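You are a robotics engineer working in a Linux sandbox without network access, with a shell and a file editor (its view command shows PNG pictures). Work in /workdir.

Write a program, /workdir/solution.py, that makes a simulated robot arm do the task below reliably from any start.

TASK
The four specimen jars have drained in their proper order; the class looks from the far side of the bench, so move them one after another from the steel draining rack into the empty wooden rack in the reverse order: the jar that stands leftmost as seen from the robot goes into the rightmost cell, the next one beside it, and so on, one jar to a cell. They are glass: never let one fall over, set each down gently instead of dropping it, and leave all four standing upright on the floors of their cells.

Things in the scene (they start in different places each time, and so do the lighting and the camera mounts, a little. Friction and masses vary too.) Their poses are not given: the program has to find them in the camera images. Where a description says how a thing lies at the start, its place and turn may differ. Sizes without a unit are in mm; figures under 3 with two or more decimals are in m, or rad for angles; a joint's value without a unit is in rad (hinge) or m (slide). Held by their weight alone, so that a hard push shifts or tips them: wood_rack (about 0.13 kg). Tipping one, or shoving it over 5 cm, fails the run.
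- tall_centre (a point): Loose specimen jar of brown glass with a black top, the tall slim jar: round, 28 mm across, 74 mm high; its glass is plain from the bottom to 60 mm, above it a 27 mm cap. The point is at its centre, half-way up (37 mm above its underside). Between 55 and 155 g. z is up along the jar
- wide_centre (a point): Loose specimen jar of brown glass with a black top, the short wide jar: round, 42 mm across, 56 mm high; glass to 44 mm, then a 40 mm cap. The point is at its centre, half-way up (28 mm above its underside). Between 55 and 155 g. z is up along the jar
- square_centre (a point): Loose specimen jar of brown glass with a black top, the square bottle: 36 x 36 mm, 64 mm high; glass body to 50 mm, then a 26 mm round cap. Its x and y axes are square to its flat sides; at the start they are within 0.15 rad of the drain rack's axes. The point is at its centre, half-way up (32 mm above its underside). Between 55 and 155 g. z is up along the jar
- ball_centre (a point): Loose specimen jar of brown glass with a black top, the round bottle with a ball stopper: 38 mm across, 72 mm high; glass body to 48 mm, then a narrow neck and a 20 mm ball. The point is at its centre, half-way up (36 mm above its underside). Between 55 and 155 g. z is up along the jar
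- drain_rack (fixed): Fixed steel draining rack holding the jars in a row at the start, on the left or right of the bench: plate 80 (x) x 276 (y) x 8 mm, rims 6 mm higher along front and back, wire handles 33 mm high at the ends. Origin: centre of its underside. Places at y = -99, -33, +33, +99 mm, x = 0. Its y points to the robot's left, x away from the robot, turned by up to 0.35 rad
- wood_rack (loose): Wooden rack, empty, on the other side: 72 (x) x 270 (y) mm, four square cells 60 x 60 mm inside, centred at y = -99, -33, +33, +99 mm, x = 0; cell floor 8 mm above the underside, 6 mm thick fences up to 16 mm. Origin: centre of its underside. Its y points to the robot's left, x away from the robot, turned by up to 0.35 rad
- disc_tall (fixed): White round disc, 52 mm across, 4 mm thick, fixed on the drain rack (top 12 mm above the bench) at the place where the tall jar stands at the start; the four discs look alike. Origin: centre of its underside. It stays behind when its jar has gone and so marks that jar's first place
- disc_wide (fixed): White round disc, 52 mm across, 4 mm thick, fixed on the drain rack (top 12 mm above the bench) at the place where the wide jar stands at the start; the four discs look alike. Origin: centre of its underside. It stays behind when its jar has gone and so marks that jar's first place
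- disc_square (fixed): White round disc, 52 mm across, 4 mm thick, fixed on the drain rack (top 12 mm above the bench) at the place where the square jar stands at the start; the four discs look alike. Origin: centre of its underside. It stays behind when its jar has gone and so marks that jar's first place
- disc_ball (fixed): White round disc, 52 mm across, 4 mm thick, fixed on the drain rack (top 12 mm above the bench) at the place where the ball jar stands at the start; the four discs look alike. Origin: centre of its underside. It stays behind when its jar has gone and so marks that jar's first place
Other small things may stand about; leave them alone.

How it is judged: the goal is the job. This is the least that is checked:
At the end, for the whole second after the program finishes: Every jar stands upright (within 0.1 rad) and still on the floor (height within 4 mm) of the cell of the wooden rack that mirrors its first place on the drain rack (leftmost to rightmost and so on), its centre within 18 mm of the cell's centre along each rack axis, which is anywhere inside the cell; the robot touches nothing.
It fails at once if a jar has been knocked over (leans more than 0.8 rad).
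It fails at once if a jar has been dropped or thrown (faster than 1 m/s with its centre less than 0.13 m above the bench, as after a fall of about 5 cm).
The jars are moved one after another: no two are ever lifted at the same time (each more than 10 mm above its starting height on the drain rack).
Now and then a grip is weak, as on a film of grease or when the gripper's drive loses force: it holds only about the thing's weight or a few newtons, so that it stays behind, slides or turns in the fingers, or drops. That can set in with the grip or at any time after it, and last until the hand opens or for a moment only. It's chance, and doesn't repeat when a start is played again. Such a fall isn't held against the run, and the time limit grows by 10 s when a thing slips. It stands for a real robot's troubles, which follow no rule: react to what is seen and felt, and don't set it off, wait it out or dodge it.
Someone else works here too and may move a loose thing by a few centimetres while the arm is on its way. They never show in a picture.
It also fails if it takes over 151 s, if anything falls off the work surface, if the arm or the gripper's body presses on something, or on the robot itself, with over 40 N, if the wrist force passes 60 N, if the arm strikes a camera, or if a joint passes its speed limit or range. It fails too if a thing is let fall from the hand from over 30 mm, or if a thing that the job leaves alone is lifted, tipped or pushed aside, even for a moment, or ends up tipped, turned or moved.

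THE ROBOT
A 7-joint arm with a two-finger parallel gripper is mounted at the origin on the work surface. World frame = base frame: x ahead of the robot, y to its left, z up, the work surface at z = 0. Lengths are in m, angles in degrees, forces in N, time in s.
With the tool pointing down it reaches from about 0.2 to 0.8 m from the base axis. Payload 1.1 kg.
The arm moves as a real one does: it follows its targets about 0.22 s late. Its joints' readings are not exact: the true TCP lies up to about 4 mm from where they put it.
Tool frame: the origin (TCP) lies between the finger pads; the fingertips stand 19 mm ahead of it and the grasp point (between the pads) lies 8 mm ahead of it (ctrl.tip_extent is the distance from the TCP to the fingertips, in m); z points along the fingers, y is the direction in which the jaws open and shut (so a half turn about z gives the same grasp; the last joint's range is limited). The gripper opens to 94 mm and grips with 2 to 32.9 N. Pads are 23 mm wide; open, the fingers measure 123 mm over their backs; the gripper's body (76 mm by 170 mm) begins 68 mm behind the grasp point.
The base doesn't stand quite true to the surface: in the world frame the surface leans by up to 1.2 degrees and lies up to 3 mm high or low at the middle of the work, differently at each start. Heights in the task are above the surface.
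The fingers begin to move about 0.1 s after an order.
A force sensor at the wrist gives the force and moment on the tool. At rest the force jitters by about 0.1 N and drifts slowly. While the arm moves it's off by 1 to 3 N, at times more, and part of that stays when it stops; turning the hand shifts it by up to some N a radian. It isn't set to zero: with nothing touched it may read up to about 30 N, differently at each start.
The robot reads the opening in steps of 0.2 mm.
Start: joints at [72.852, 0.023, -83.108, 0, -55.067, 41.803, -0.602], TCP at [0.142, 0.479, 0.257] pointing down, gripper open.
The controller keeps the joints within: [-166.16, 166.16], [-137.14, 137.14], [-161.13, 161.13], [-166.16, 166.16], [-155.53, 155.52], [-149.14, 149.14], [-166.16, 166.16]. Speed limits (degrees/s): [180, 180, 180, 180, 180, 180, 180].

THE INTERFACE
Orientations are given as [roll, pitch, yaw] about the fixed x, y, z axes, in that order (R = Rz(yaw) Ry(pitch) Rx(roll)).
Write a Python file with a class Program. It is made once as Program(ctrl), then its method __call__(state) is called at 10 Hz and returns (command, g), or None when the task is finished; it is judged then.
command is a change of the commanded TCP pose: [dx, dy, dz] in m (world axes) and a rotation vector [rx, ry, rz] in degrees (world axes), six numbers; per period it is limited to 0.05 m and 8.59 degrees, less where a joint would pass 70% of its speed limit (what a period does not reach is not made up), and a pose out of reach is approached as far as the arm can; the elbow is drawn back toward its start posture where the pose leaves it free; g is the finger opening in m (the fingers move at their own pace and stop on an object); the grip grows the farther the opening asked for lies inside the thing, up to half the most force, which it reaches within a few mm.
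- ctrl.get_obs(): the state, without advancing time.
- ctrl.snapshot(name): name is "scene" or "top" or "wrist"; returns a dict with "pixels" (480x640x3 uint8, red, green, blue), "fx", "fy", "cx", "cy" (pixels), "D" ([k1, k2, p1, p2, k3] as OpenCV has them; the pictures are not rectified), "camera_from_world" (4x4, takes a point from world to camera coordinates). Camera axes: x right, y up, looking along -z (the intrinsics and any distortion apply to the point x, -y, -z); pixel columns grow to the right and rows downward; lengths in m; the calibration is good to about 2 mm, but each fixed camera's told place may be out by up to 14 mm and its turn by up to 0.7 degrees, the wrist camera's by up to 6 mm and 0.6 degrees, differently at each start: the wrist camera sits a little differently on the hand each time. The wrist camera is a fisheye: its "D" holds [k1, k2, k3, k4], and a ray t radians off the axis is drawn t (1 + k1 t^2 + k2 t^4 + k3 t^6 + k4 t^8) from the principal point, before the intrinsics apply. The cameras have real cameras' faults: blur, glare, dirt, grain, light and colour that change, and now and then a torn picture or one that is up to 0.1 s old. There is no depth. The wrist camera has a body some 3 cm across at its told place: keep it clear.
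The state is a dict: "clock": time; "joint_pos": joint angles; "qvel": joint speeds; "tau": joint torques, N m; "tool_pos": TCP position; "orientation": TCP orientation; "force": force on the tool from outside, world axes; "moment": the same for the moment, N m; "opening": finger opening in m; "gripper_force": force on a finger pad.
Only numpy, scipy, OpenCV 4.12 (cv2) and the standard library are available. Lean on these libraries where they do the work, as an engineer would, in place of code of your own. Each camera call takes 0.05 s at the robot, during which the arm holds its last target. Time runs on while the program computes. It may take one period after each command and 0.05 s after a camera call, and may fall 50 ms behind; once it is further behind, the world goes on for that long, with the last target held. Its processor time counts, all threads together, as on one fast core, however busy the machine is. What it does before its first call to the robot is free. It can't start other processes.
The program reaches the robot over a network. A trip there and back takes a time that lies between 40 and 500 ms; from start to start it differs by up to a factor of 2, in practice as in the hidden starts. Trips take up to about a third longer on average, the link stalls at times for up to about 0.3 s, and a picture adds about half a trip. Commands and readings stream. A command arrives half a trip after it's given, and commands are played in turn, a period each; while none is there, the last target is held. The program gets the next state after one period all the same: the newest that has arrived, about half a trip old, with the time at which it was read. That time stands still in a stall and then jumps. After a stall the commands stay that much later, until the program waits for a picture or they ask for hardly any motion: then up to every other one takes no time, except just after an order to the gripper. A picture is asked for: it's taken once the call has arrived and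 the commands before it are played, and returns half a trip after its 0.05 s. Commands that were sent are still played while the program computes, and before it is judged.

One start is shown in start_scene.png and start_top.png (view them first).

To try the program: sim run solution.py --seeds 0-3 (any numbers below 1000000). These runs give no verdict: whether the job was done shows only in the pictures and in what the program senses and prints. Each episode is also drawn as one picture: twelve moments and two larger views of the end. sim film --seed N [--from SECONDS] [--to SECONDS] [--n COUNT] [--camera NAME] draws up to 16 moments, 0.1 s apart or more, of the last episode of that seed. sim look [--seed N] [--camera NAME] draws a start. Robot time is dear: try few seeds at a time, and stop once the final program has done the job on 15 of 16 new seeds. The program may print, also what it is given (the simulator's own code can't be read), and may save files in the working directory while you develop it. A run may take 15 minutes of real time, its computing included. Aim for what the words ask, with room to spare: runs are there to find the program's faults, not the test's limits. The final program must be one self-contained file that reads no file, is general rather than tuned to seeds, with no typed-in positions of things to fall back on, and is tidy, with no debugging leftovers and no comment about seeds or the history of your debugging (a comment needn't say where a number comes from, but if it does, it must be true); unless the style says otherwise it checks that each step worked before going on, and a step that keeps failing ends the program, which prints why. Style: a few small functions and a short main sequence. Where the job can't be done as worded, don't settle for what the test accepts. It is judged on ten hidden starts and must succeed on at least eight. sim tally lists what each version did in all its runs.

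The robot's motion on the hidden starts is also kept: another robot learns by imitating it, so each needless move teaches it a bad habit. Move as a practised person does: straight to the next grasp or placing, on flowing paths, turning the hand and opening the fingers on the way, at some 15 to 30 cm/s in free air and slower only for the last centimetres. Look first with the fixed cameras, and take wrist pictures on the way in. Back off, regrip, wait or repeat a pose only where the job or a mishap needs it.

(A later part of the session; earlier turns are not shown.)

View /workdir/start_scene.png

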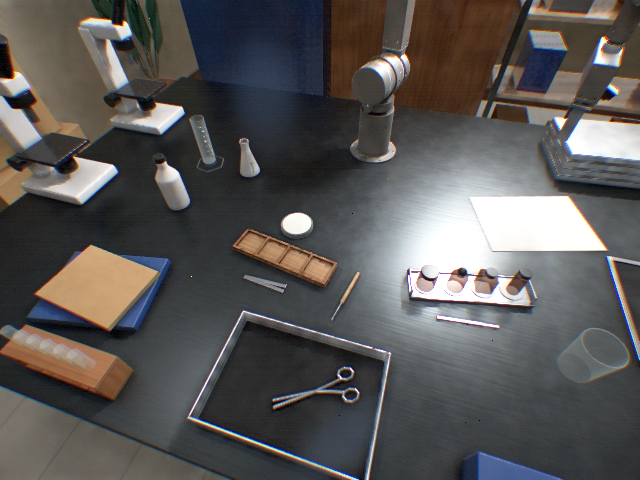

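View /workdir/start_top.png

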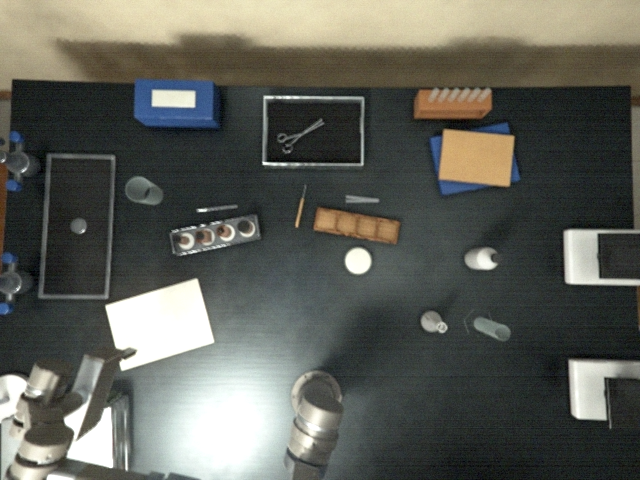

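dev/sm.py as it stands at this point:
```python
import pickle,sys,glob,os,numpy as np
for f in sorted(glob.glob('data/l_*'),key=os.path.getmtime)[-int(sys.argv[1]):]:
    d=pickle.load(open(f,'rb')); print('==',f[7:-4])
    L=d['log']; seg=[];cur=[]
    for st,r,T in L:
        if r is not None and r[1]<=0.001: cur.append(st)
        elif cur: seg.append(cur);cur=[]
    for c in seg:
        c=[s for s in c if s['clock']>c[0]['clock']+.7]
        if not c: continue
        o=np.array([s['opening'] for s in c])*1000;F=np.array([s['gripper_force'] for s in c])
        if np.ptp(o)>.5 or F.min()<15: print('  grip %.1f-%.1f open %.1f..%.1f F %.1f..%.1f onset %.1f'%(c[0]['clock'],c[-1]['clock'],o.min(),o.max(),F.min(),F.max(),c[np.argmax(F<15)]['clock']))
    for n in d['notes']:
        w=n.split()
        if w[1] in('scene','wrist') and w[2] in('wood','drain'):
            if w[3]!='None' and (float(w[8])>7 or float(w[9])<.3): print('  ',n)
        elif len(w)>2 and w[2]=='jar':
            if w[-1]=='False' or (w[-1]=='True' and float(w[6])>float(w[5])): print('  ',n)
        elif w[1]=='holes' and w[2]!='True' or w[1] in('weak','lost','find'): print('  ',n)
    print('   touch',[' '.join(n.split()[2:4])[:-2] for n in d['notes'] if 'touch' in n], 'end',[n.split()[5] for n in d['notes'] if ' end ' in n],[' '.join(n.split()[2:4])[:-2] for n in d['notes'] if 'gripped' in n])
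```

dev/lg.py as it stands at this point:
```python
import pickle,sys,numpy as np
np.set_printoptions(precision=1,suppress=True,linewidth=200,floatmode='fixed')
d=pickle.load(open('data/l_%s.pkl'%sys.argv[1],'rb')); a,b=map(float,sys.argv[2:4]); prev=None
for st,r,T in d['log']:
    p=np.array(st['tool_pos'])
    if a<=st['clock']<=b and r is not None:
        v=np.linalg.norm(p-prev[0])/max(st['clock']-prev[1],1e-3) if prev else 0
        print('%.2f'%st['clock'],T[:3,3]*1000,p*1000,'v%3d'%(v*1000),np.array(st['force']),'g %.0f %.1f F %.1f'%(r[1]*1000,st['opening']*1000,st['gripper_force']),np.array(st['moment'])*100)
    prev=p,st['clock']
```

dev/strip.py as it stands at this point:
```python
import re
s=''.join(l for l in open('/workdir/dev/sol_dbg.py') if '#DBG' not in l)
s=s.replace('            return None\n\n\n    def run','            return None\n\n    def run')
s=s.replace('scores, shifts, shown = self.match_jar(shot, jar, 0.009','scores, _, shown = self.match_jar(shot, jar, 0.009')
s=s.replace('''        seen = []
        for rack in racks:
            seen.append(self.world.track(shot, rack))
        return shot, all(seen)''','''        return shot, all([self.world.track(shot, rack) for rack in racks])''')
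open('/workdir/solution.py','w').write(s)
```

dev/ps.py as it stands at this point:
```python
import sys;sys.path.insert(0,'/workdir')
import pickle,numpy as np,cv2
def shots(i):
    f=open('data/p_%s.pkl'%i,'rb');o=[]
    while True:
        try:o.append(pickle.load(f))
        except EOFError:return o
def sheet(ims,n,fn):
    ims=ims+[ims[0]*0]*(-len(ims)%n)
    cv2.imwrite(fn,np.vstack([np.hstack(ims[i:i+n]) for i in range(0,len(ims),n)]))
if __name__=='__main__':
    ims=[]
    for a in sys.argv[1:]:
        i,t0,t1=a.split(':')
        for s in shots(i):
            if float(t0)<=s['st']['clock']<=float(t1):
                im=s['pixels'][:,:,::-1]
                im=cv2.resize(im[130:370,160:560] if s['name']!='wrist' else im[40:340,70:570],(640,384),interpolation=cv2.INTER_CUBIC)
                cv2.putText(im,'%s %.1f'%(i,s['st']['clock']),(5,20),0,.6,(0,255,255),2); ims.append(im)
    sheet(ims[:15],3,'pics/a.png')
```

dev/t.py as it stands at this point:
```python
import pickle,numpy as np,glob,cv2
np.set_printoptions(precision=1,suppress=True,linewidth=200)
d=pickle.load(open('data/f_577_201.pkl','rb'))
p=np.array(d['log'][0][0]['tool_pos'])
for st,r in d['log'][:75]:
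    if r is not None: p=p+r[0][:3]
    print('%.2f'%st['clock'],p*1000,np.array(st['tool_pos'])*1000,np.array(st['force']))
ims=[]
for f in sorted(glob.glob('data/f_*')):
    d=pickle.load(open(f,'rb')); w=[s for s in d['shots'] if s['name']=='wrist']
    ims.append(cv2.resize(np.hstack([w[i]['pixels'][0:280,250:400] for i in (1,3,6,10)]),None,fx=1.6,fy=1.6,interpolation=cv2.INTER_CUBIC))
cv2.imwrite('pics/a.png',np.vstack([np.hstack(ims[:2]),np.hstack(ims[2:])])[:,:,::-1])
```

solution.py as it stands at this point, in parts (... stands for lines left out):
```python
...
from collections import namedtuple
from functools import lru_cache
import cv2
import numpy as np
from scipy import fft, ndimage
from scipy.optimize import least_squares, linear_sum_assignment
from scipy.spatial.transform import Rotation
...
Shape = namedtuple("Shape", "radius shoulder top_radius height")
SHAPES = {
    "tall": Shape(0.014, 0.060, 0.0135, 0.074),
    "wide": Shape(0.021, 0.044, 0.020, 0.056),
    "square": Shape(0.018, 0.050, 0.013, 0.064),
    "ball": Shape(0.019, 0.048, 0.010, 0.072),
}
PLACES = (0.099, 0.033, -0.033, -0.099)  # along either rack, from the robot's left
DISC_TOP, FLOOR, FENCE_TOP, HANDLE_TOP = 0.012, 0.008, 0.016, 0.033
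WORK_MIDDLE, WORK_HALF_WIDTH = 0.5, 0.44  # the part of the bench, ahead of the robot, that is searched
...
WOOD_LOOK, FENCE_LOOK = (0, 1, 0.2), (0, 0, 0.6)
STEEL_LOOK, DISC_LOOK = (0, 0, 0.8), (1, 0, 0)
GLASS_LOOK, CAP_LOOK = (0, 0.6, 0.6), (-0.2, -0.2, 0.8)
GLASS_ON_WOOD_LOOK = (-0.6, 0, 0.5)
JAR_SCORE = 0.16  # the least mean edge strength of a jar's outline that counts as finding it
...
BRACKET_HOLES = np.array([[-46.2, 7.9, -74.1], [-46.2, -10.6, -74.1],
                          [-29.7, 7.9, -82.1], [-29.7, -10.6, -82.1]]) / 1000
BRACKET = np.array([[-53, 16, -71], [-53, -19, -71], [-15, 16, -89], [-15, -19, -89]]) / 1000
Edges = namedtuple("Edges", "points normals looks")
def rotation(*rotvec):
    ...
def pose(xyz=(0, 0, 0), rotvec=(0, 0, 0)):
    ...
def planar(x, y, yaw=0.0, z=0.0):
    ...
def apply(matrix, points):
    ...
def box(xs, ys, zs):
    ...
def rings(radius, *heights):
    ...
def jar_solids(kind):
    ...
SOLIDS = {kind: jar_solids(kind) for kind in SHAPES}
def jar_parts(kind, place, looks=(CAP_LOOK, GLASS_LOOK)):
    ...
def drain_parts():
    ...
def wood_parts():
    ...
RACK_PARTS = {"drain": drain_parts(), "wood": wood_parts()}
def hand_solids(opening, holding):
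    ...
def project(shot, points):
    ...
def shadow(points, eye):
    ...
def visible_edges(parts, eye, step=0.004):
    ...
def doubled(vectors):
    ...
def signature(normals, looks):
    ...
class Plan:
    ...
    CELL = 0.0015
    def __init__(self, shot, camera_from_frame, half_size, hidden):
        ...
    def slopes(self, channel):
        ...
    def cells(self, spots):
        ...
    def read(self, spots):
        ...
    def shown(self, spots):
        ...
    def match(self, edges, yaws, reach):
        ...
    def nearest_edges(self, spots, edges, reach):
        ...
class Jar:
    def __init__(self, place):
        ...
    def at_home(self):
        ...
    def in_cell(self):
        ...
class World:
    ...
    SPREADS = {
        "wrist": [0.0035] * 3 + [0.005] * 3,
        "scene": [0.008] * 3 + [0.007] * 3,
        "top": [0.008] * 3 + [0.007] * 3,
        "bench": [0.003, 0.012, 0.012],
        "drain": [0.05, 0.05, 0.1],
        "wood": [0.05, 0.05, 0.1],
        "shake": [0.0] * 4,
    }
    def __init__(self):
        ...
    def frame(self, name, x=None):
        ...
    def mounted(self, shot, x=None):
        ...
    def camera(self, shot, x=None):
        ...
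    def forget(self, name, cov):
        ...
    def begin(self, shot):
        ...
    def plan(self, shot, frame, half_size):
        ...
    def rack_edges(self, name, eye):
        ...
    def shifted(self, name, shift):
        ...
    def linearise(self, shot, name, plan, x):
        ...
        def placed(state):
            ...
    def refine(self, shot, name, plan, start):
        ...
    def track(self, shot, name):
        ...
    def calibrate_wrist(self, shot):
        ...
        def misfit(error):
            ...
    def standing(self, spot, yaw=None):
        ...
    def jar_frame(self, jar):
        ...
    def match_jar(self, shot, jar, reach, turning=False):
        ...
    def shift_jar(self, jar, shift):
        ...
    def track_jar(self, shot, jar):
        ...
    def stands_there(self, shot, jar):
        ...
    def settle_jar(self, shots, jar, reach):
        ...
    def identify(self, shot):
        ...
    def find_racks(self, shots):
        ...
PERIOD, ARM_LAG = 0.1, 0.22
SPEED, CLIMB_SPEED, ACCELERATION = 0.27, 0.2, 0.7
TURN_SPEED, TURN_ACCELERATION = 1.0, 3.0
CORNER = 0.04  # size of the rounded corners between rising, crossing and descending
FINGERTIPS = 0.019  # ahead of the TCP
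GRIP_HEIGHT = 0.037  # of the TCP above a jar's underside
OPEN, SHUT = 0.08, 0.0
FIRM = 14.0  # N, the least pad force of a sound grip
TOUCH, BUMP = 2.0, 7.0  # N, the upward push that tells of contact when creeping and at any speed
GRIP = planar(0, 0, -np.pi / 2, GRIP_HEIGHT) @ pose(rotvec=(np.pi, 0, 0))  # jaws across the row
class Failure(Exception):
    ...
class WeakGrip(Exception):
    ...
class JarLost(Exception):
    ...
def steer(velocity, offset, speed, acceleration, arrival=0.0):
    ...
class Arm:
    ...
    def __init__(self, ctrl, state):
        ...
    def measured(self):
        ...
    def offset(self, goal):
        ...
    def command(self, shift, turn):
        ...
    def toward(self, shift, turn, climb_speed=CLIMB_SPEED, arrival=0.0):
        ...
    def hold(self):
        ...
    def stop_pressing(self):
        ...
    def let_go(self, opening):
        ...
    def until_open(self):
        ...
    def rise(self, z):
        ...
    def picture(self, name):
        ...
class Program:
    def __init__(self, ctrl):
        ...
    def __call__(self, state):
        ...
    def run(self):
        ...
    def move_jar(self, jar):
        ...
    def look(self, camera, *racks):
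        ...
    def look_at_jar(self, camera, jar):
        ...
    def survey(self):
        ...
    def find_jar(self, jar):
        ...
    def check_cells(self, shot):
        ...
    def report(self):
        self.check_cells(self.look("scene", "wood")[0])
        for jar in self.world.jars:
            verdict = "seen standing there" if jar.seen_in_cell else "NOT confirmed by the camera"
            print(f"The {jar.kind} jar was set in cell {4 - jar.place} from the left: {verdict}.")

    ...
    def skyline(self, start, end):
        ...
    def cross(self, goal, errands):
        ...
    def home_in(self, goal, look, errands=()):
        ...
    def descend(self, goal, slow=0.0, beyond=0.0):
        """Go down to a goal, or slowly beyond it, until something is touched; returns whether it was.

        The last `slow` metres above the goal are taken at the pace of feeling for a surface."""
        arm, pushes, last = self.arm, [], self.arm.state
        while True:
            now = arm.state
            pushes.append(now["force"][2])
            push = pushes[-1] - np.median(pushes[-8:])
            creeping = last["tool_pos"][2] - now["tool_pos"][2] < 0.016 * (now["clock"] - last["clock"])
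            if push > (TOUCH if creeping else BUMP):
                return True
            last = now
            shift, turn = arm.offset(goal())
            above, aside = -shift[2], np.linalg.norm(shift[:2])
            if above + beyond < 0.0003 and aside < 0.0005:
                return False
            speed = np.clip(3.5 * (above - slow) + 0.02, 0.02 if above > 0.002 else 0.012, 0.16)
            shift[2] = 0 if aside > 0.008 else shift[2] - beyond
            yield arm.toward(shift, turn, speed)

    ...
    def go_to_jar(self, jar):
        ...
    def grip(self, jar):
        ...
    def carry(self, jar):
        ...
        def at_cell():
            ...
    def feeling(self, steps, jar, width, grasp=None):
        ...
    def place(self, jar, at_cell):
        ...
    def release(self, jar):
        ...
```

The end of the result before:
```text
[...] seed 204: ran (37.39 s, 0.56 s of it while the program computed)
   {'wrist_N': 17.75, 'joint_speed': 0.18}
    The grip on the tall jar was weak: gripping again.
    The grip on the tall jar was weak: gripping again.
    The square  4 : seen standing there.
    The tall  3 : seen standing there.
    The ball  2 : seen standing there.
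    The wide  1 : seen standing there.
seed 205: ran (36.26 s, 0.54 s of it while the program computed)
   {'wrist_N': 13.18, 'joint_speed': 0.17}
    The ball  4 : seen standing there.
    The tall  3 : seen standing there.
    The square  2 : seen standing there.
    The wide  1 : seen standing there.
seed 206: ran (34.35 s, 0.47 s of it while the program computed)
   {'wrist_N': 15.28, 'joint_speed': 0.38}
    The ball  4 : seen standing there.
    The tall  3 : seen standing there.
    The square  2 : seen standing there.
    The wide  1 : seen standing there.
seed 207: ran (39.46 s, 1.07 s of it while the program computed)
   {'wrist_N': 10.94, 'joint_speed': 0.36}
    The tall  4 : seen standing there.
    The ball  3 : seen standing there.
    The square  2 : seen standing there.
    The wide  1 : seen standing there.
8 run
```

```bash
cd /workdir; sim run dev/run.py --seeds 202-203 | grep -v -E "printed|drawn|seen st"; python3 dev/sm.py 2; python3 - <<'E'
import pickle,glob,os,numpy as np
for f in sorted(glob.glob('data/l_*'),key=os.path.getmtime)[-14:]:
    d=pickle.load(open(f,'rb')); t=np.array([s['clock'] for s,r,T in d['log']]); F=np.array([s['force'] for s,r,T in d['log']]);Z=np.array([s['tool_pos'][2] for s,r,T in d['log']])
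    o=[]
    for i in range(8,len(t)-1):
        e=np.linalg.norm(F[i]-np.median(F[i-8:i+8],0))
        if e>6 and e>=np.linalg.norm(F[i+1]-np.median(F[i-8:i+8],0)) and (not o or t[i]-o[-1][0]>1):
            n=[n for n in d['notes'] if float(n.split()[0])<=t[i]+.1 and n.split()[1] in('touch','gripped','weak')]
            o.append((t[i],'%.1f:%.0fN(%s)'%(t[i],e,' '.join(n[-1].split()[1:4:2])[:10] if n else '')))
    print(f[7:-4],*[x[1] for x in o])
E
```

```text
seed 202: ran (34.78 s, 0.35 s of it while the program computed)
  peaks (forces smoothed over 0.04 s; joint_speed as a share of its limit): {'wrist_N': 19.17, 'joint_speed': 0.41}
    ID 1575_3521
seed 203: ran (35.77 s, 1.27 s of it while the program computed)
  peaks (forces smoothed over 0.04 s; joint_speed as a share of its limit): {'wrist_N': 14.24, 'joint_speed': 0.23}
    ID 2126_3243
2 run
== 1575_3521
   27.19 end jar wide 0.075 0.158 0.158 [0.0 0.0 0.0] False
   touch ['True -0.9', 'True 1.0', 'True 0.4', 'True 0.5'] end ['0.179', '0.197', '0.158', '0.211', '0.233'] ['tall 27.5', 'ball 37.5', 'wide 41.6', 'square 35.9']
== 2126_3243
   0.35 scene wood 417 0.222 [0.0 -18.0 0.0] 0.124 0.292
   8.05 scene wood 417 0.214 [0.0 0.0 0.0] 0.000 0.284 [515.3 -186.5 -51.0] [0.0 0.0 0.0 0.0]
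   8.90 scene wood 376 0.179 [0.0 0.0 0.0] 0.000 0.245 [506.1 -182.6 -53.6] [0.0 0.0 0.0 0.0]
   31.37 scene wood 311 0.249 [0.0 0.0 0.0] 0.000 0.296 [506.5 -183.3 -59.1] [0.0 0.0 0.0 0.0]
   touch ['True 1.0', 'True 0.9', 'True 0.3', 'True 0.2'] end ['0.290', '0.231', '0.299', '0.265'] ['wide 41.6', 'square 36.5', 'ball 37.5', 'tall 27.5']
1436_3334 9.9:32N(touch 11.9) 19.5:22N(touch 6.06) 21.9:13N(touch -1.7) 29.5:36N(touch 13.7) 37.3:12N(touch -0.3)
1679_3415 8.4:35N(touch 16.7) 16.4:25N(touch 8.01) 19.2:12N(touch -0.3) 27.3:36N(touch 16.9) 37.2:23N(touch 7.35) 39.9:9N(touch -0.7)
1669_3208 9.6:16N(touch -0.0) 16.9:18N(touch 0.57) 25.4:17N(touch 0.49) 34.9:15N(touch 0.29)
1437_3266 9.6:11N(touch -0.4) 18.2:16N(touch 0.95) 26.2:12N(touch 0.72) 32.8:14N(touch 0.66)
1964_2970 9.0:11N(touch 1.04) 18.1:12N(touch 0.24) 26.3:8N(touch -0.0) 35.7:13N(touch -0.1)
1301_2969 10.1:12N(touch -2.7) 19.5:6N(gripped 41) 24.0:9N(touch -1.3) 32.8:12N(touch -0.7) 40.2:18N(touch -0.2)
1873_3383 11.6:14N(touch -1.3) 19.0:10N(touch -0.4) 27.6:14N(touch -0.2) 36.9:10N(touch -0.1)
2059_2866 12.3:11N(touch -2.8) 21.2:18N(touch 0.10) 29.1:14N(touch -0.0) 36.3:13N(touch -0.1)
1847_3431 23.4:13N(touch -1.5) 32.8:13N(touch -1.1) 41.2:14N(touch -0.8)
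1964_3462 18.5:10N(touch 0.79) 26.5:15N(touch 0.48) 33.3:13N(touch 0.55)
1605_3067 8.4:9N(gripped 45) 11.6:9N(touch -1.0) 30.4:8N(touch -1.1) 39.1:30N(touch 20.3)
1737_3322 12.3:11N(touch 0.72) 35.7:12N(touch 0.23) 45.1:33N(touch 17.6)
1575_3521 9.2:10N(touch -0.9) 17.6:16N(touch 1.01) 25.3:16N(touch 0.43) 32.1:19N(touch 0.51)
2126_3243 10.4:15N(touch 1.01) 18.9:10N(touch 0.92) 26.5:13N(touch 0.37) 33.1:10N(touch 0.27)
```

```bash
cd /workdir; python3 dev/lg.py 1575_3521 30.6 32.6; echo; python3 dev/lg.py 1669_3208 15.8 17.4
```

```text
30.62 [ 370.7 -151.5  105.5] [ 402.1 -129.9  126.4] v198 [-4.0 -4.1  3.7] g 0 36.0 F 16.4 [-8.4  5.8 -2.0]
30.86 [ 370.7 -151.5   91.5] [ 377.1 -147.6  116.3] v133 [-4.6 -4.3  3.4] g 0 36.0 F 16.4 [-8.7  7.5 -1.8]
30.96 [ 370.7 -151.5   75.5] [ 373.9 -150.1  114.2] v 46 [-3.5 -4.1  3.5] g 0 36.0 F 16.4 [-9.3  3.5 -1.9]
31.06 [ 370.7 -151.5   63.9] [ 371.5 -150.6  110.0] v 49 [-4.1 -3.7  3.8] g 0 36.0 F 16.4 [-5.9  8.0 -1.0]
31.16 [ 370.7 -151.5   56.4] [ 371.8 -151.3  102.2] v 78 [-3.4 -3.7  3.9] g 0 36.0 F 16.4 [-7.3  2.7 -2.5]
31.26 [ 370.7 -151.5   51.5] [ 371.7 -151.6   88.8] v133 [-3.9 -4.5  4.0] g 0 36.0 F 16.4 [-7.3  3.0 -2.1]
31.36 [ 370.7 -151.5   48.3] [ 370.7 -151.3   75.1] v137 [-4.3 -4.4  2.9] g 0 36.0 F 16.4 [-6.7  4.4 -2.4]
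31.46 [ 370.7 -151.5   46.3] [ 370.3 -151.2   64.6] v104 [-4.0 -3.5  3.1] g 0 36.0 F 16.4 [-7.2  3.8 -2.5]
31.56 [ 370.7 -151.5   44.9] [ 370.4 -151.3   57.5] v 70 [-4.7 -4.2  3.3] g 0 36.0 F 16.4 [-7.0  3.9 -2.0]
31.66 [ 370.7 -151.5   43.7] [ 370.6 -151.4   52.8] v 47 [-3.6 -4.5  3.1] g 0 36.0 F 16.4 [-7.2  4.2 -2.1]
31.76 [ 370.7 -151.5   42.5] [ 370.8 -151.4   49.6] v 31 [-4.1 -4.0  3.1] g 0 36.0 F 16.4 [-7.3  3.6 -1.7]
31.86 [ 370.7 -151.5   41.3] [ 370.8 -151.5   47.5] v 21 [-3.9 -4.2  3.3] g 0 36.0 F 16.4 [-6.8  3.6 -1.8]
31.96 [ 370.7 -151.5   45.7] [ 371.1 -151.6   46.7] v  8 [-5.6 -3.2 16.5] g 58 36.0 F 16.4 [11.1 37.5 -2.4]
32.06 [ 370.7 -151.5   45.7] [ 371.6 -151.8   46.6] v  4 [-6.5 -2.8 22.3] g 58 36.0 F 16.4 [22.4 61.6 -2.6]
32.30 [ 370.7 -151.5   52.7] [ 371.8 -151.9   45.2] v  6 [-3.9 -4.1  4.5] g 58 56.3 F 0.0 [-7.2  5.3 -1.7]
32.40 [ 370.7 -151.5   66.7] [ 371.7 -151.8   45.2] v  1 [-3.9 -4.0  4.5] g 58 57.9 F 0.0 [-7.2  3.5 -1.8]
32.50 [ 370.7 -151.5   86.7] [ 371.0 -151.5   45.2] v  7 [-4.0 -4.2  4.8] g 58 57.9 F 0.0 [-7.6  2.7 -2.4]
32.60 [ 370.7 -151.5  103.6] [ 367.4 -150.0   46.1] v 39 [-4.0 -4.2  4.0] g 58 58.1 F 0.0 [-5.9  5.4 -1.4]

15.80 [509.2 152.4  69.7] [510.1 149.5 118.1] v 79 [1.4 1.0 4.7] g 0 41.6 F 16.4 [-6.1 12.1  0.8]
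15.90 [509.2 152.4  60.1] [510.6 151.6 109.1] v 92 [1.0 1.7 4.3] g 0 41.6 F 16.4 [-7.0 11.3  0.0]
16.00 [509.2 152.4  53.8] [510.1 152.3  95.6] v134 [1.3 0.1 4.2] g 0 41.6 F 16.4 [-6.9 12.5 -0.3]
16.10 [509.2 152.4  49.8] [509.4 152.4  81.1] v145 [0.8 0.7 4.1] g 0 41.6 F 16.4 [-7.2 11.7  0.1]
16.20 [509.2 152.4  47.1] [508.9 152.4  69.1] v120 [0.4 0.8 4.0] g 0 41.6 F 16.4 [-8.1 12.7 -0.2]
16.30 [509.2 152.4  45.4] [509.0 152.5  60.6] v 84 [1.5 0.7 4.1] g 0 41.6 F 16.4 [-7.3 12.3 -0.5]
16.40 [509.2 152.4  44.2] [509.2 152.7  54.9] v 57 [1.3 0.8 5.0] g 0 41.6 F 16.4 [-8.1 11.7 -0.0]
16.50 [509.2 152.4  43.0] [509.4 152.7  51.1] v 38 [1.4 0.6 4.7] g 0 41.6 F 16.4 [-7.6 12.1  0.1]
16.60 [509.2 152.4  41.8] [509.4 152.8  48.4] v 26 [1.2 0.8 4.4] g 0 41.6 F 16.4 [-7.3 11.8 -0.7]
16.70 [509.2 152.4  40.6] [509.5 152.8  46.6] v 18 [1.2 0.9 5.1] g 0 41.6 F 16.4 [-6.8 13.0 -0.5]
16.80 [509.2 152.4  45.5] [509.6 152.9  46.5] v  1 [-0.8  0.2 14.5] g 64 41.6 F 16.5 [-16.2  57.2  -0.2]
16.90 [509.2 152.4  45.5] [510.1 153.0  46.5] v  5 [-2.5 -0.3 22.4] g 64 41.6 F 16.5 [-27.9  94.4   0.1]
17.14 [509.2 152.4  49.5] [510.5 153.1  44.9] v  6 [1.0 0.7 5.6] g 64 61.9 F 0.0 [-6.7 11.9  0.4]
17.24 [509.2 152.4  55.9] [510.4 153.1  44.9] v  1 [1.3 0.8 6.0] g 64 63.3 F 0.0 [-6.8 11.1  0.3]
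17.34 [509.2 152.4  66.2] [509.8 152.9  44.9] v  6 [1.2 0.6 5.6] g 64 63.5 F 0.0 [-6.9 11.7 -0.0]
```

```bash
cd /workdir; sed -i 's/0.02 if above > 0.002 else 0.012, 0.16)/0.02 if above > 0.002 else 0.006, 0.16)/' dev/sol_dbg.py; python3 dev/strip.py; grep -n "else 0.006" solution.py; for r in 300-307 308-315; do sim run solution.py --seeds $r | grep -v -E "printed|drawn" | sed 's/peaks.*limit)://; s/jar was set in cell//; s/from the left//; s/seen standing there./ok/' | tr '\n' ' ' | sed 's/seed /\nseed /g; s/  */ /g'; done
```

```text
828:            speed = np.clip(3.5 * (above - slow) + 0.02, 0.02 if above > 0.002 else 0.006, 0.16)

seed 300: ran (35.99 s, 0.97 s of it while the program computed) {'wrist_N': 7.93, 'joint_speed': 0.21} The tall 4 : ok The wide 3 : ok The ball 2 : ok The square 1 : ok 
seed 301: ran (40.59 s, 1.05 s of it while the program computed) {'wrist_N': 11.58, 'joint_speed': 0.49} The square 4 : ok The ball 3 : ok The wide 2 : ok The tall 1 : ok 
seed 302: ran (34.77 s, 1.02 s of it while the program computed) {'wrist_N': 10.35, 'joint_speed': 0.34} The square 4 : ok The tall 3 : ok The wide 2 : ok The ball 1 : ok 
seed 303: ran (35.44 s, 0.98 s of it while the program computed) {'wrist_N': 9.99, 'joint_speed': 0.22} The ball 4 : ok The wide 3 : ok The square 2 : ok The tall 1 : ok 
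seed 304: ran (38.4 s, 0.47 s of it while the program computed) {'wrist_N': 8.22, 'joint_speed': 0.39} The square 4 : ok The tall 3 : ok The wide 2 : ok The ball 1 : ok 
seed 305: ran (39.85 s, 1.12 s of it while the program computed) {'wrist_N': 13.39, 'joint_speed': 0.34} The tall 4 : ok The square 3 : ok The ball 2 : ok The wide 1 : ok 
seed 306: ran (35.28 s, 1.16 s of it while the program computed) {'wrist_N': 10.09, 'joint_speed': 0.48} The square 4 : ok The tall 3 : ok The wide 2 : ok The ball 1 : ok 
seed 307: ran (39.99 s, 1.04 s of it while the program computed) {'wrist_N': 9.95, 'joint_speed': 0.46} The square 4 : ok The ball 3 : ok The tall 2 : ok The wide 1 : ok 8 run 
seed 308: ran (35.66 s, 0.71 s of it while the program computed) {'wrist_N': 8.75, 'joint_speed': 0.32} The grip on the ball jar was weak: gripping again. The wide 4 : ok The tall 3 : ok The square 2 : ok The ball 1 : ok 
seed 309: ran (38.23 s, 0.93 s of it while the program computed) {'wrist_N': 5.31, 'joint_speed': 0.4} The wide 4 : ok The tall 3 : ok The square 2 : ok The ball 1 : ok 
seed 310: ran (34.81 s, 1.06 s of it while the program computed) {'wrist_N': 23.06, 'joint_speed': 0.41} The tall 4 : ok The wide 3 : ok The ball 2 : ok The square 1 : ok 
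seed 311: ran (34.03 s, 0.93 s of it while the program computed) {'wrist_N': 9.91, 'joint_speed': 0.41} The square 4 : ok The wide 3 : ok The tall 2 : ok The ball 1 : ok 
seed 312: ran (34.9 s, 0.76 s of it while the program computed) {'wrist_N': 10.0, 'joint_speed': 0.39} The square 4 : ok The wide 3 : ok The tall 2 : ok The ball 1 : ok 
seed 313: ran (36.7 s, 0.67 s of it while the program computed) {'wrist_N': 7.37, 'joint_speed': 0.28} The wide 4 : ok The square 3 : ok The tall 2 : ok The ball 1 : ok 
seed 314: ran (36.43 s, 0.7 s of it while the program computed) {'wrist_N': 9.44, 'joint_speed': 0.35} The ball 4 : ok The tall 3 : ok The wide 2 : ok The square 1 : ok 
seed 315: ran (39.78 s, 0.67 s of it while the program computed) {'wrist_N': 8.35, 'joint_speed': 0.42} The wide 4 : ok The square 3 : ok The tall 2 : ok The ball 1 : ok 8 run
```

```bash
cd /workdir; for s in $(seq 300 315); do sim film --seed $s --n 2 --camera scene; done > /tmp/f.txt; head -2 /tmp/f.txt; python3 -c "
import cv2;print(cv2.imread(open('/tmp/f.txt').readline().split()[-1]).shape)"; sim tally
```

```text
picture: /workdir/pics/part_1_300.png
picture: /workdir/pics/part_2_301.png
(450, 1200, 3)
version 1, dev/grab.py: 16 runs, on seeds 0-15; peak wrist force 0 N, highest fall 0 mm, largest shift of a thing to be left alone 0 mm
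version 2, dev/fly.py: 4 runs, on seeds 20-23; peak wrist force 1 N, highest fall 0 mm, largest shift of a thing to be left alone 0 mm
version 3, dev/run.py: 2 runs, on seeds 0-1; peak wrist force 1 N, highest fall 0 mm, largest shift of a thing to be left alone 0 mm
version 4, dev/run.py: 26 runs, on seeds 0-9,100-107; peak wrist force 17 N, highest fall 0 mm, largest shift of a thing to be left alone 0 mm
version 5, dev/fault.py: 6 runs, on seeds 10-15; peak wrist force 13 N, highest fall 89 mm, largest shift of a thing to be left alone 6 mm
version 6, dev/fault.py: 4 runs, on seeds 16-19; peak wrist force 36 N, highest fall 16 mm, largest shift of a thing to be left alone 0 mm
version 7, solution.py: 8 runs, on seeds 200-207; peak wrist force 27 N, highest fall 0 mm, largest shift of a thing to be left alone 0 mm
version 8, dev/run.py: 2 runs, on seeds 202-203; peak wrist force 19 N, highest fall 0 mm, largest shift of a thing to be left alone 0 mm
version 9, solution.py as it stands: 16 runs, on seeds 300-315; peak wrist force 23 N, highest fall 0 mm, largest shift of a thing to be left alone 0 mm
```

```bash
cd /workdir; python3 - <<'E'
import sys;sys.path.insert(0,'dev')
from ps import *
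ims=[]
for l in open('/tmp/f.txt'):
    im=cv2.imread(l.split()[-1]); c=[cv2.resize(im[150:310,x+150:x+500],None,fx=1.4,fy=1.4,interpolation=cv2.INTER_CUBIC) for x in (0,600)]
    cv2.putText(c[0],l.strip()[-7:-4],(5,20),0,.7,(0,255,255),2); ims+=c
sheet(ims,4,'pics/a.png')
E
rm -rf __pycache__; sed -n '/^class Program/,/# ---- moving/p' solution.py | head -75
```

View /workdir/pics/a.png

```text
class Program:
    def __init__(self, ctrl):
        self.ctrl, self.arm, self.world = ctrl, None, World()
        self.steps = self.run()

    def __call__(self, state):
        self.arm = self.arm or Arm(self.ctrl, state)
        self.arm.state = state
        try:
            return next(self.steps, None)
        except Failure as failure:
            print("Stopped:", failure)
            return None

    def run(self):
        self.survey()
        for jar in self.world.jars:
            yield from self.move_jar(jar)
        yield from self.arm.rise(self.skyline(self.arm.target, self.arm.target) + FINGERTIPS + 0.025)
        self.report()

    def move_jar(self, jar):
        """Take a jar to its cell, starting afresh after a mishap."""
        beside_it = False
        for _ in range(5):
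            try:
                if not beside_it:
                    yield from self.go_to_jar(jar)
                beside_it = False
                yield from self.grip(jar)
                yield from self.carry(jar)
                return
            except WeakGrip:
                print(f"The grip on the {jar.kind} jar was weak: gripping again.")
                beside_it = True
            except JarLost as mishap:
                print(f"The {jar.kind} jar {mishap}: looking for it.")
                yield from self.find_jar(jar)
                if jar.in_cell:
                    return
        raise Failure(f"the {jar.kind} jar could not be moved in five tries")

    # ---- looking

    def look(self, camera, *racks):
        """Take a picture and update racks from it; returns it and whether they were all seen."""
        shot = self.arm.picture(camera)
        self.world.begin(shot)
        return shot, all([self.world.track(shot, rack) for rack in racks])

    def look_at_jar(self, camera, jar):
        shot, _ = self.look(camera, jar.rack)
        seen = self.world.track_jar(shot, jar)
        if camera == "scene":
            self.check_cells(shot)
        return seen

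    def survey(self):
        """Find the racks with the fixed cameras and tell the jars apart."""
        for _ in range(4):
            world = self.world = World()
            shots = [self.arm.picture(camera) for camera in ("scene", "top", "wrist")]
            world.find_racks(shots[:2])
            seen = set()
            for shot in shots:
                world.begin(shot)
                for rack in RACK_PARTS:
                    if world.track(shot, rack):
                        seen.add(rack)
                world.identify(shot)
            if len(seen) == 2:
                return
        raise Failure("the two racks were not found in the pictures")

    def find_jar(self, jar):
```

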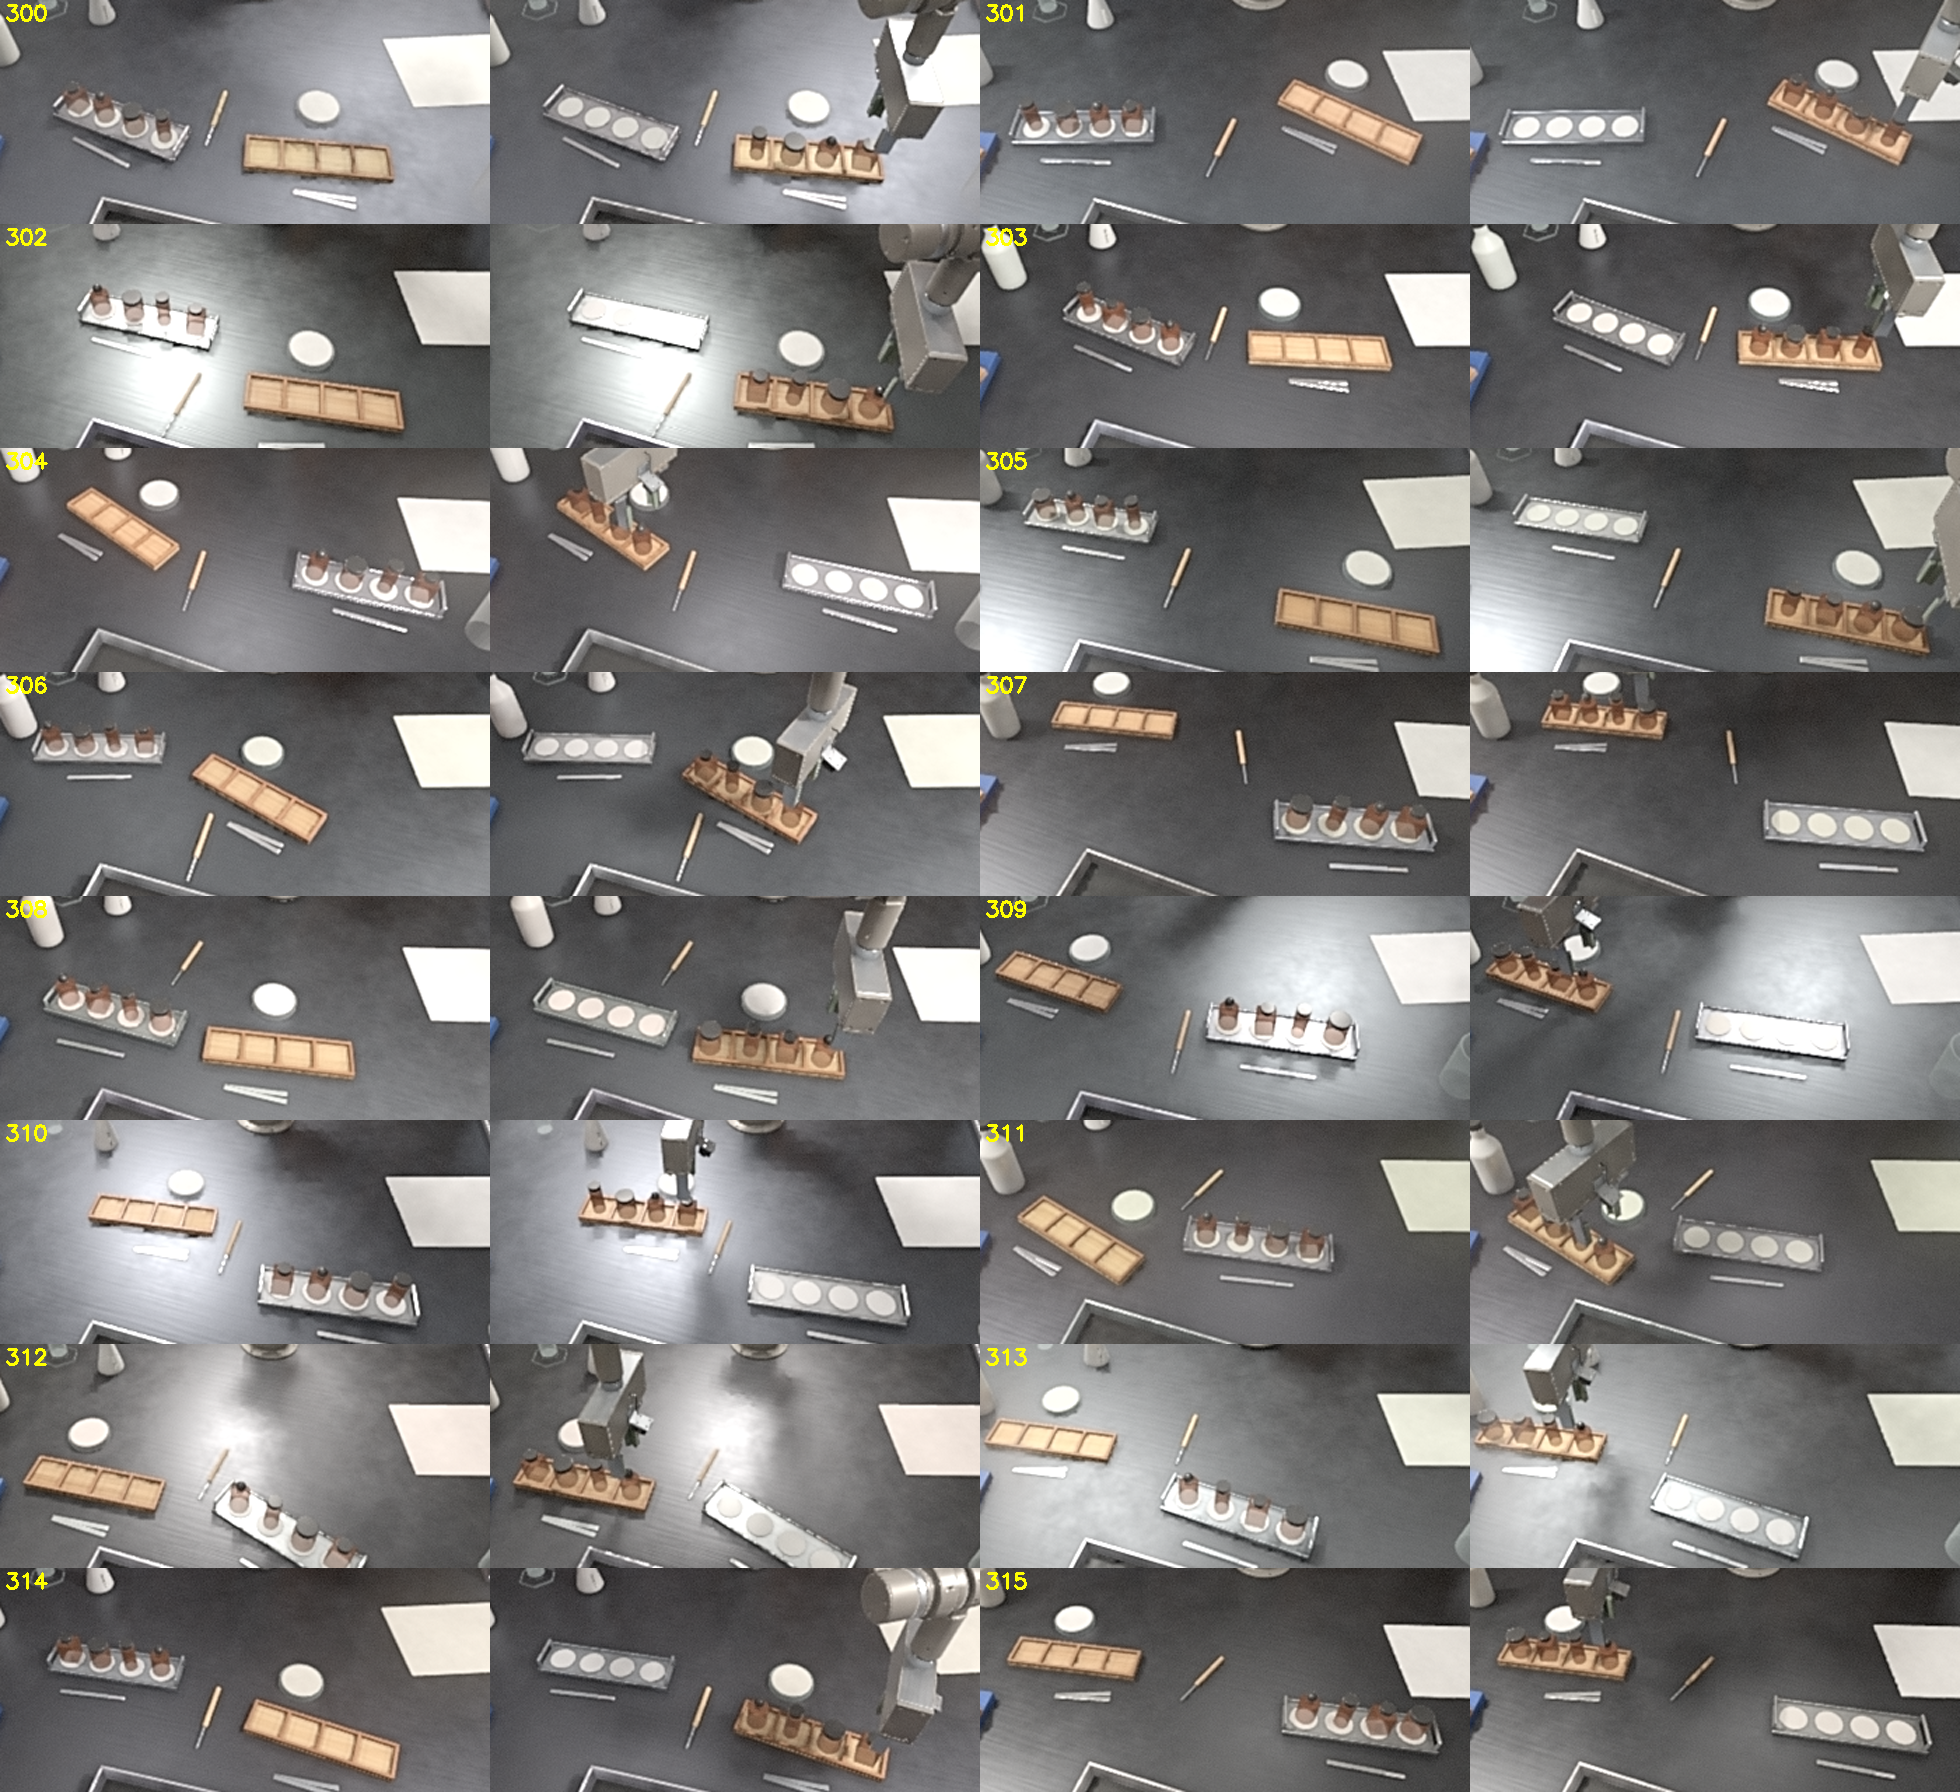

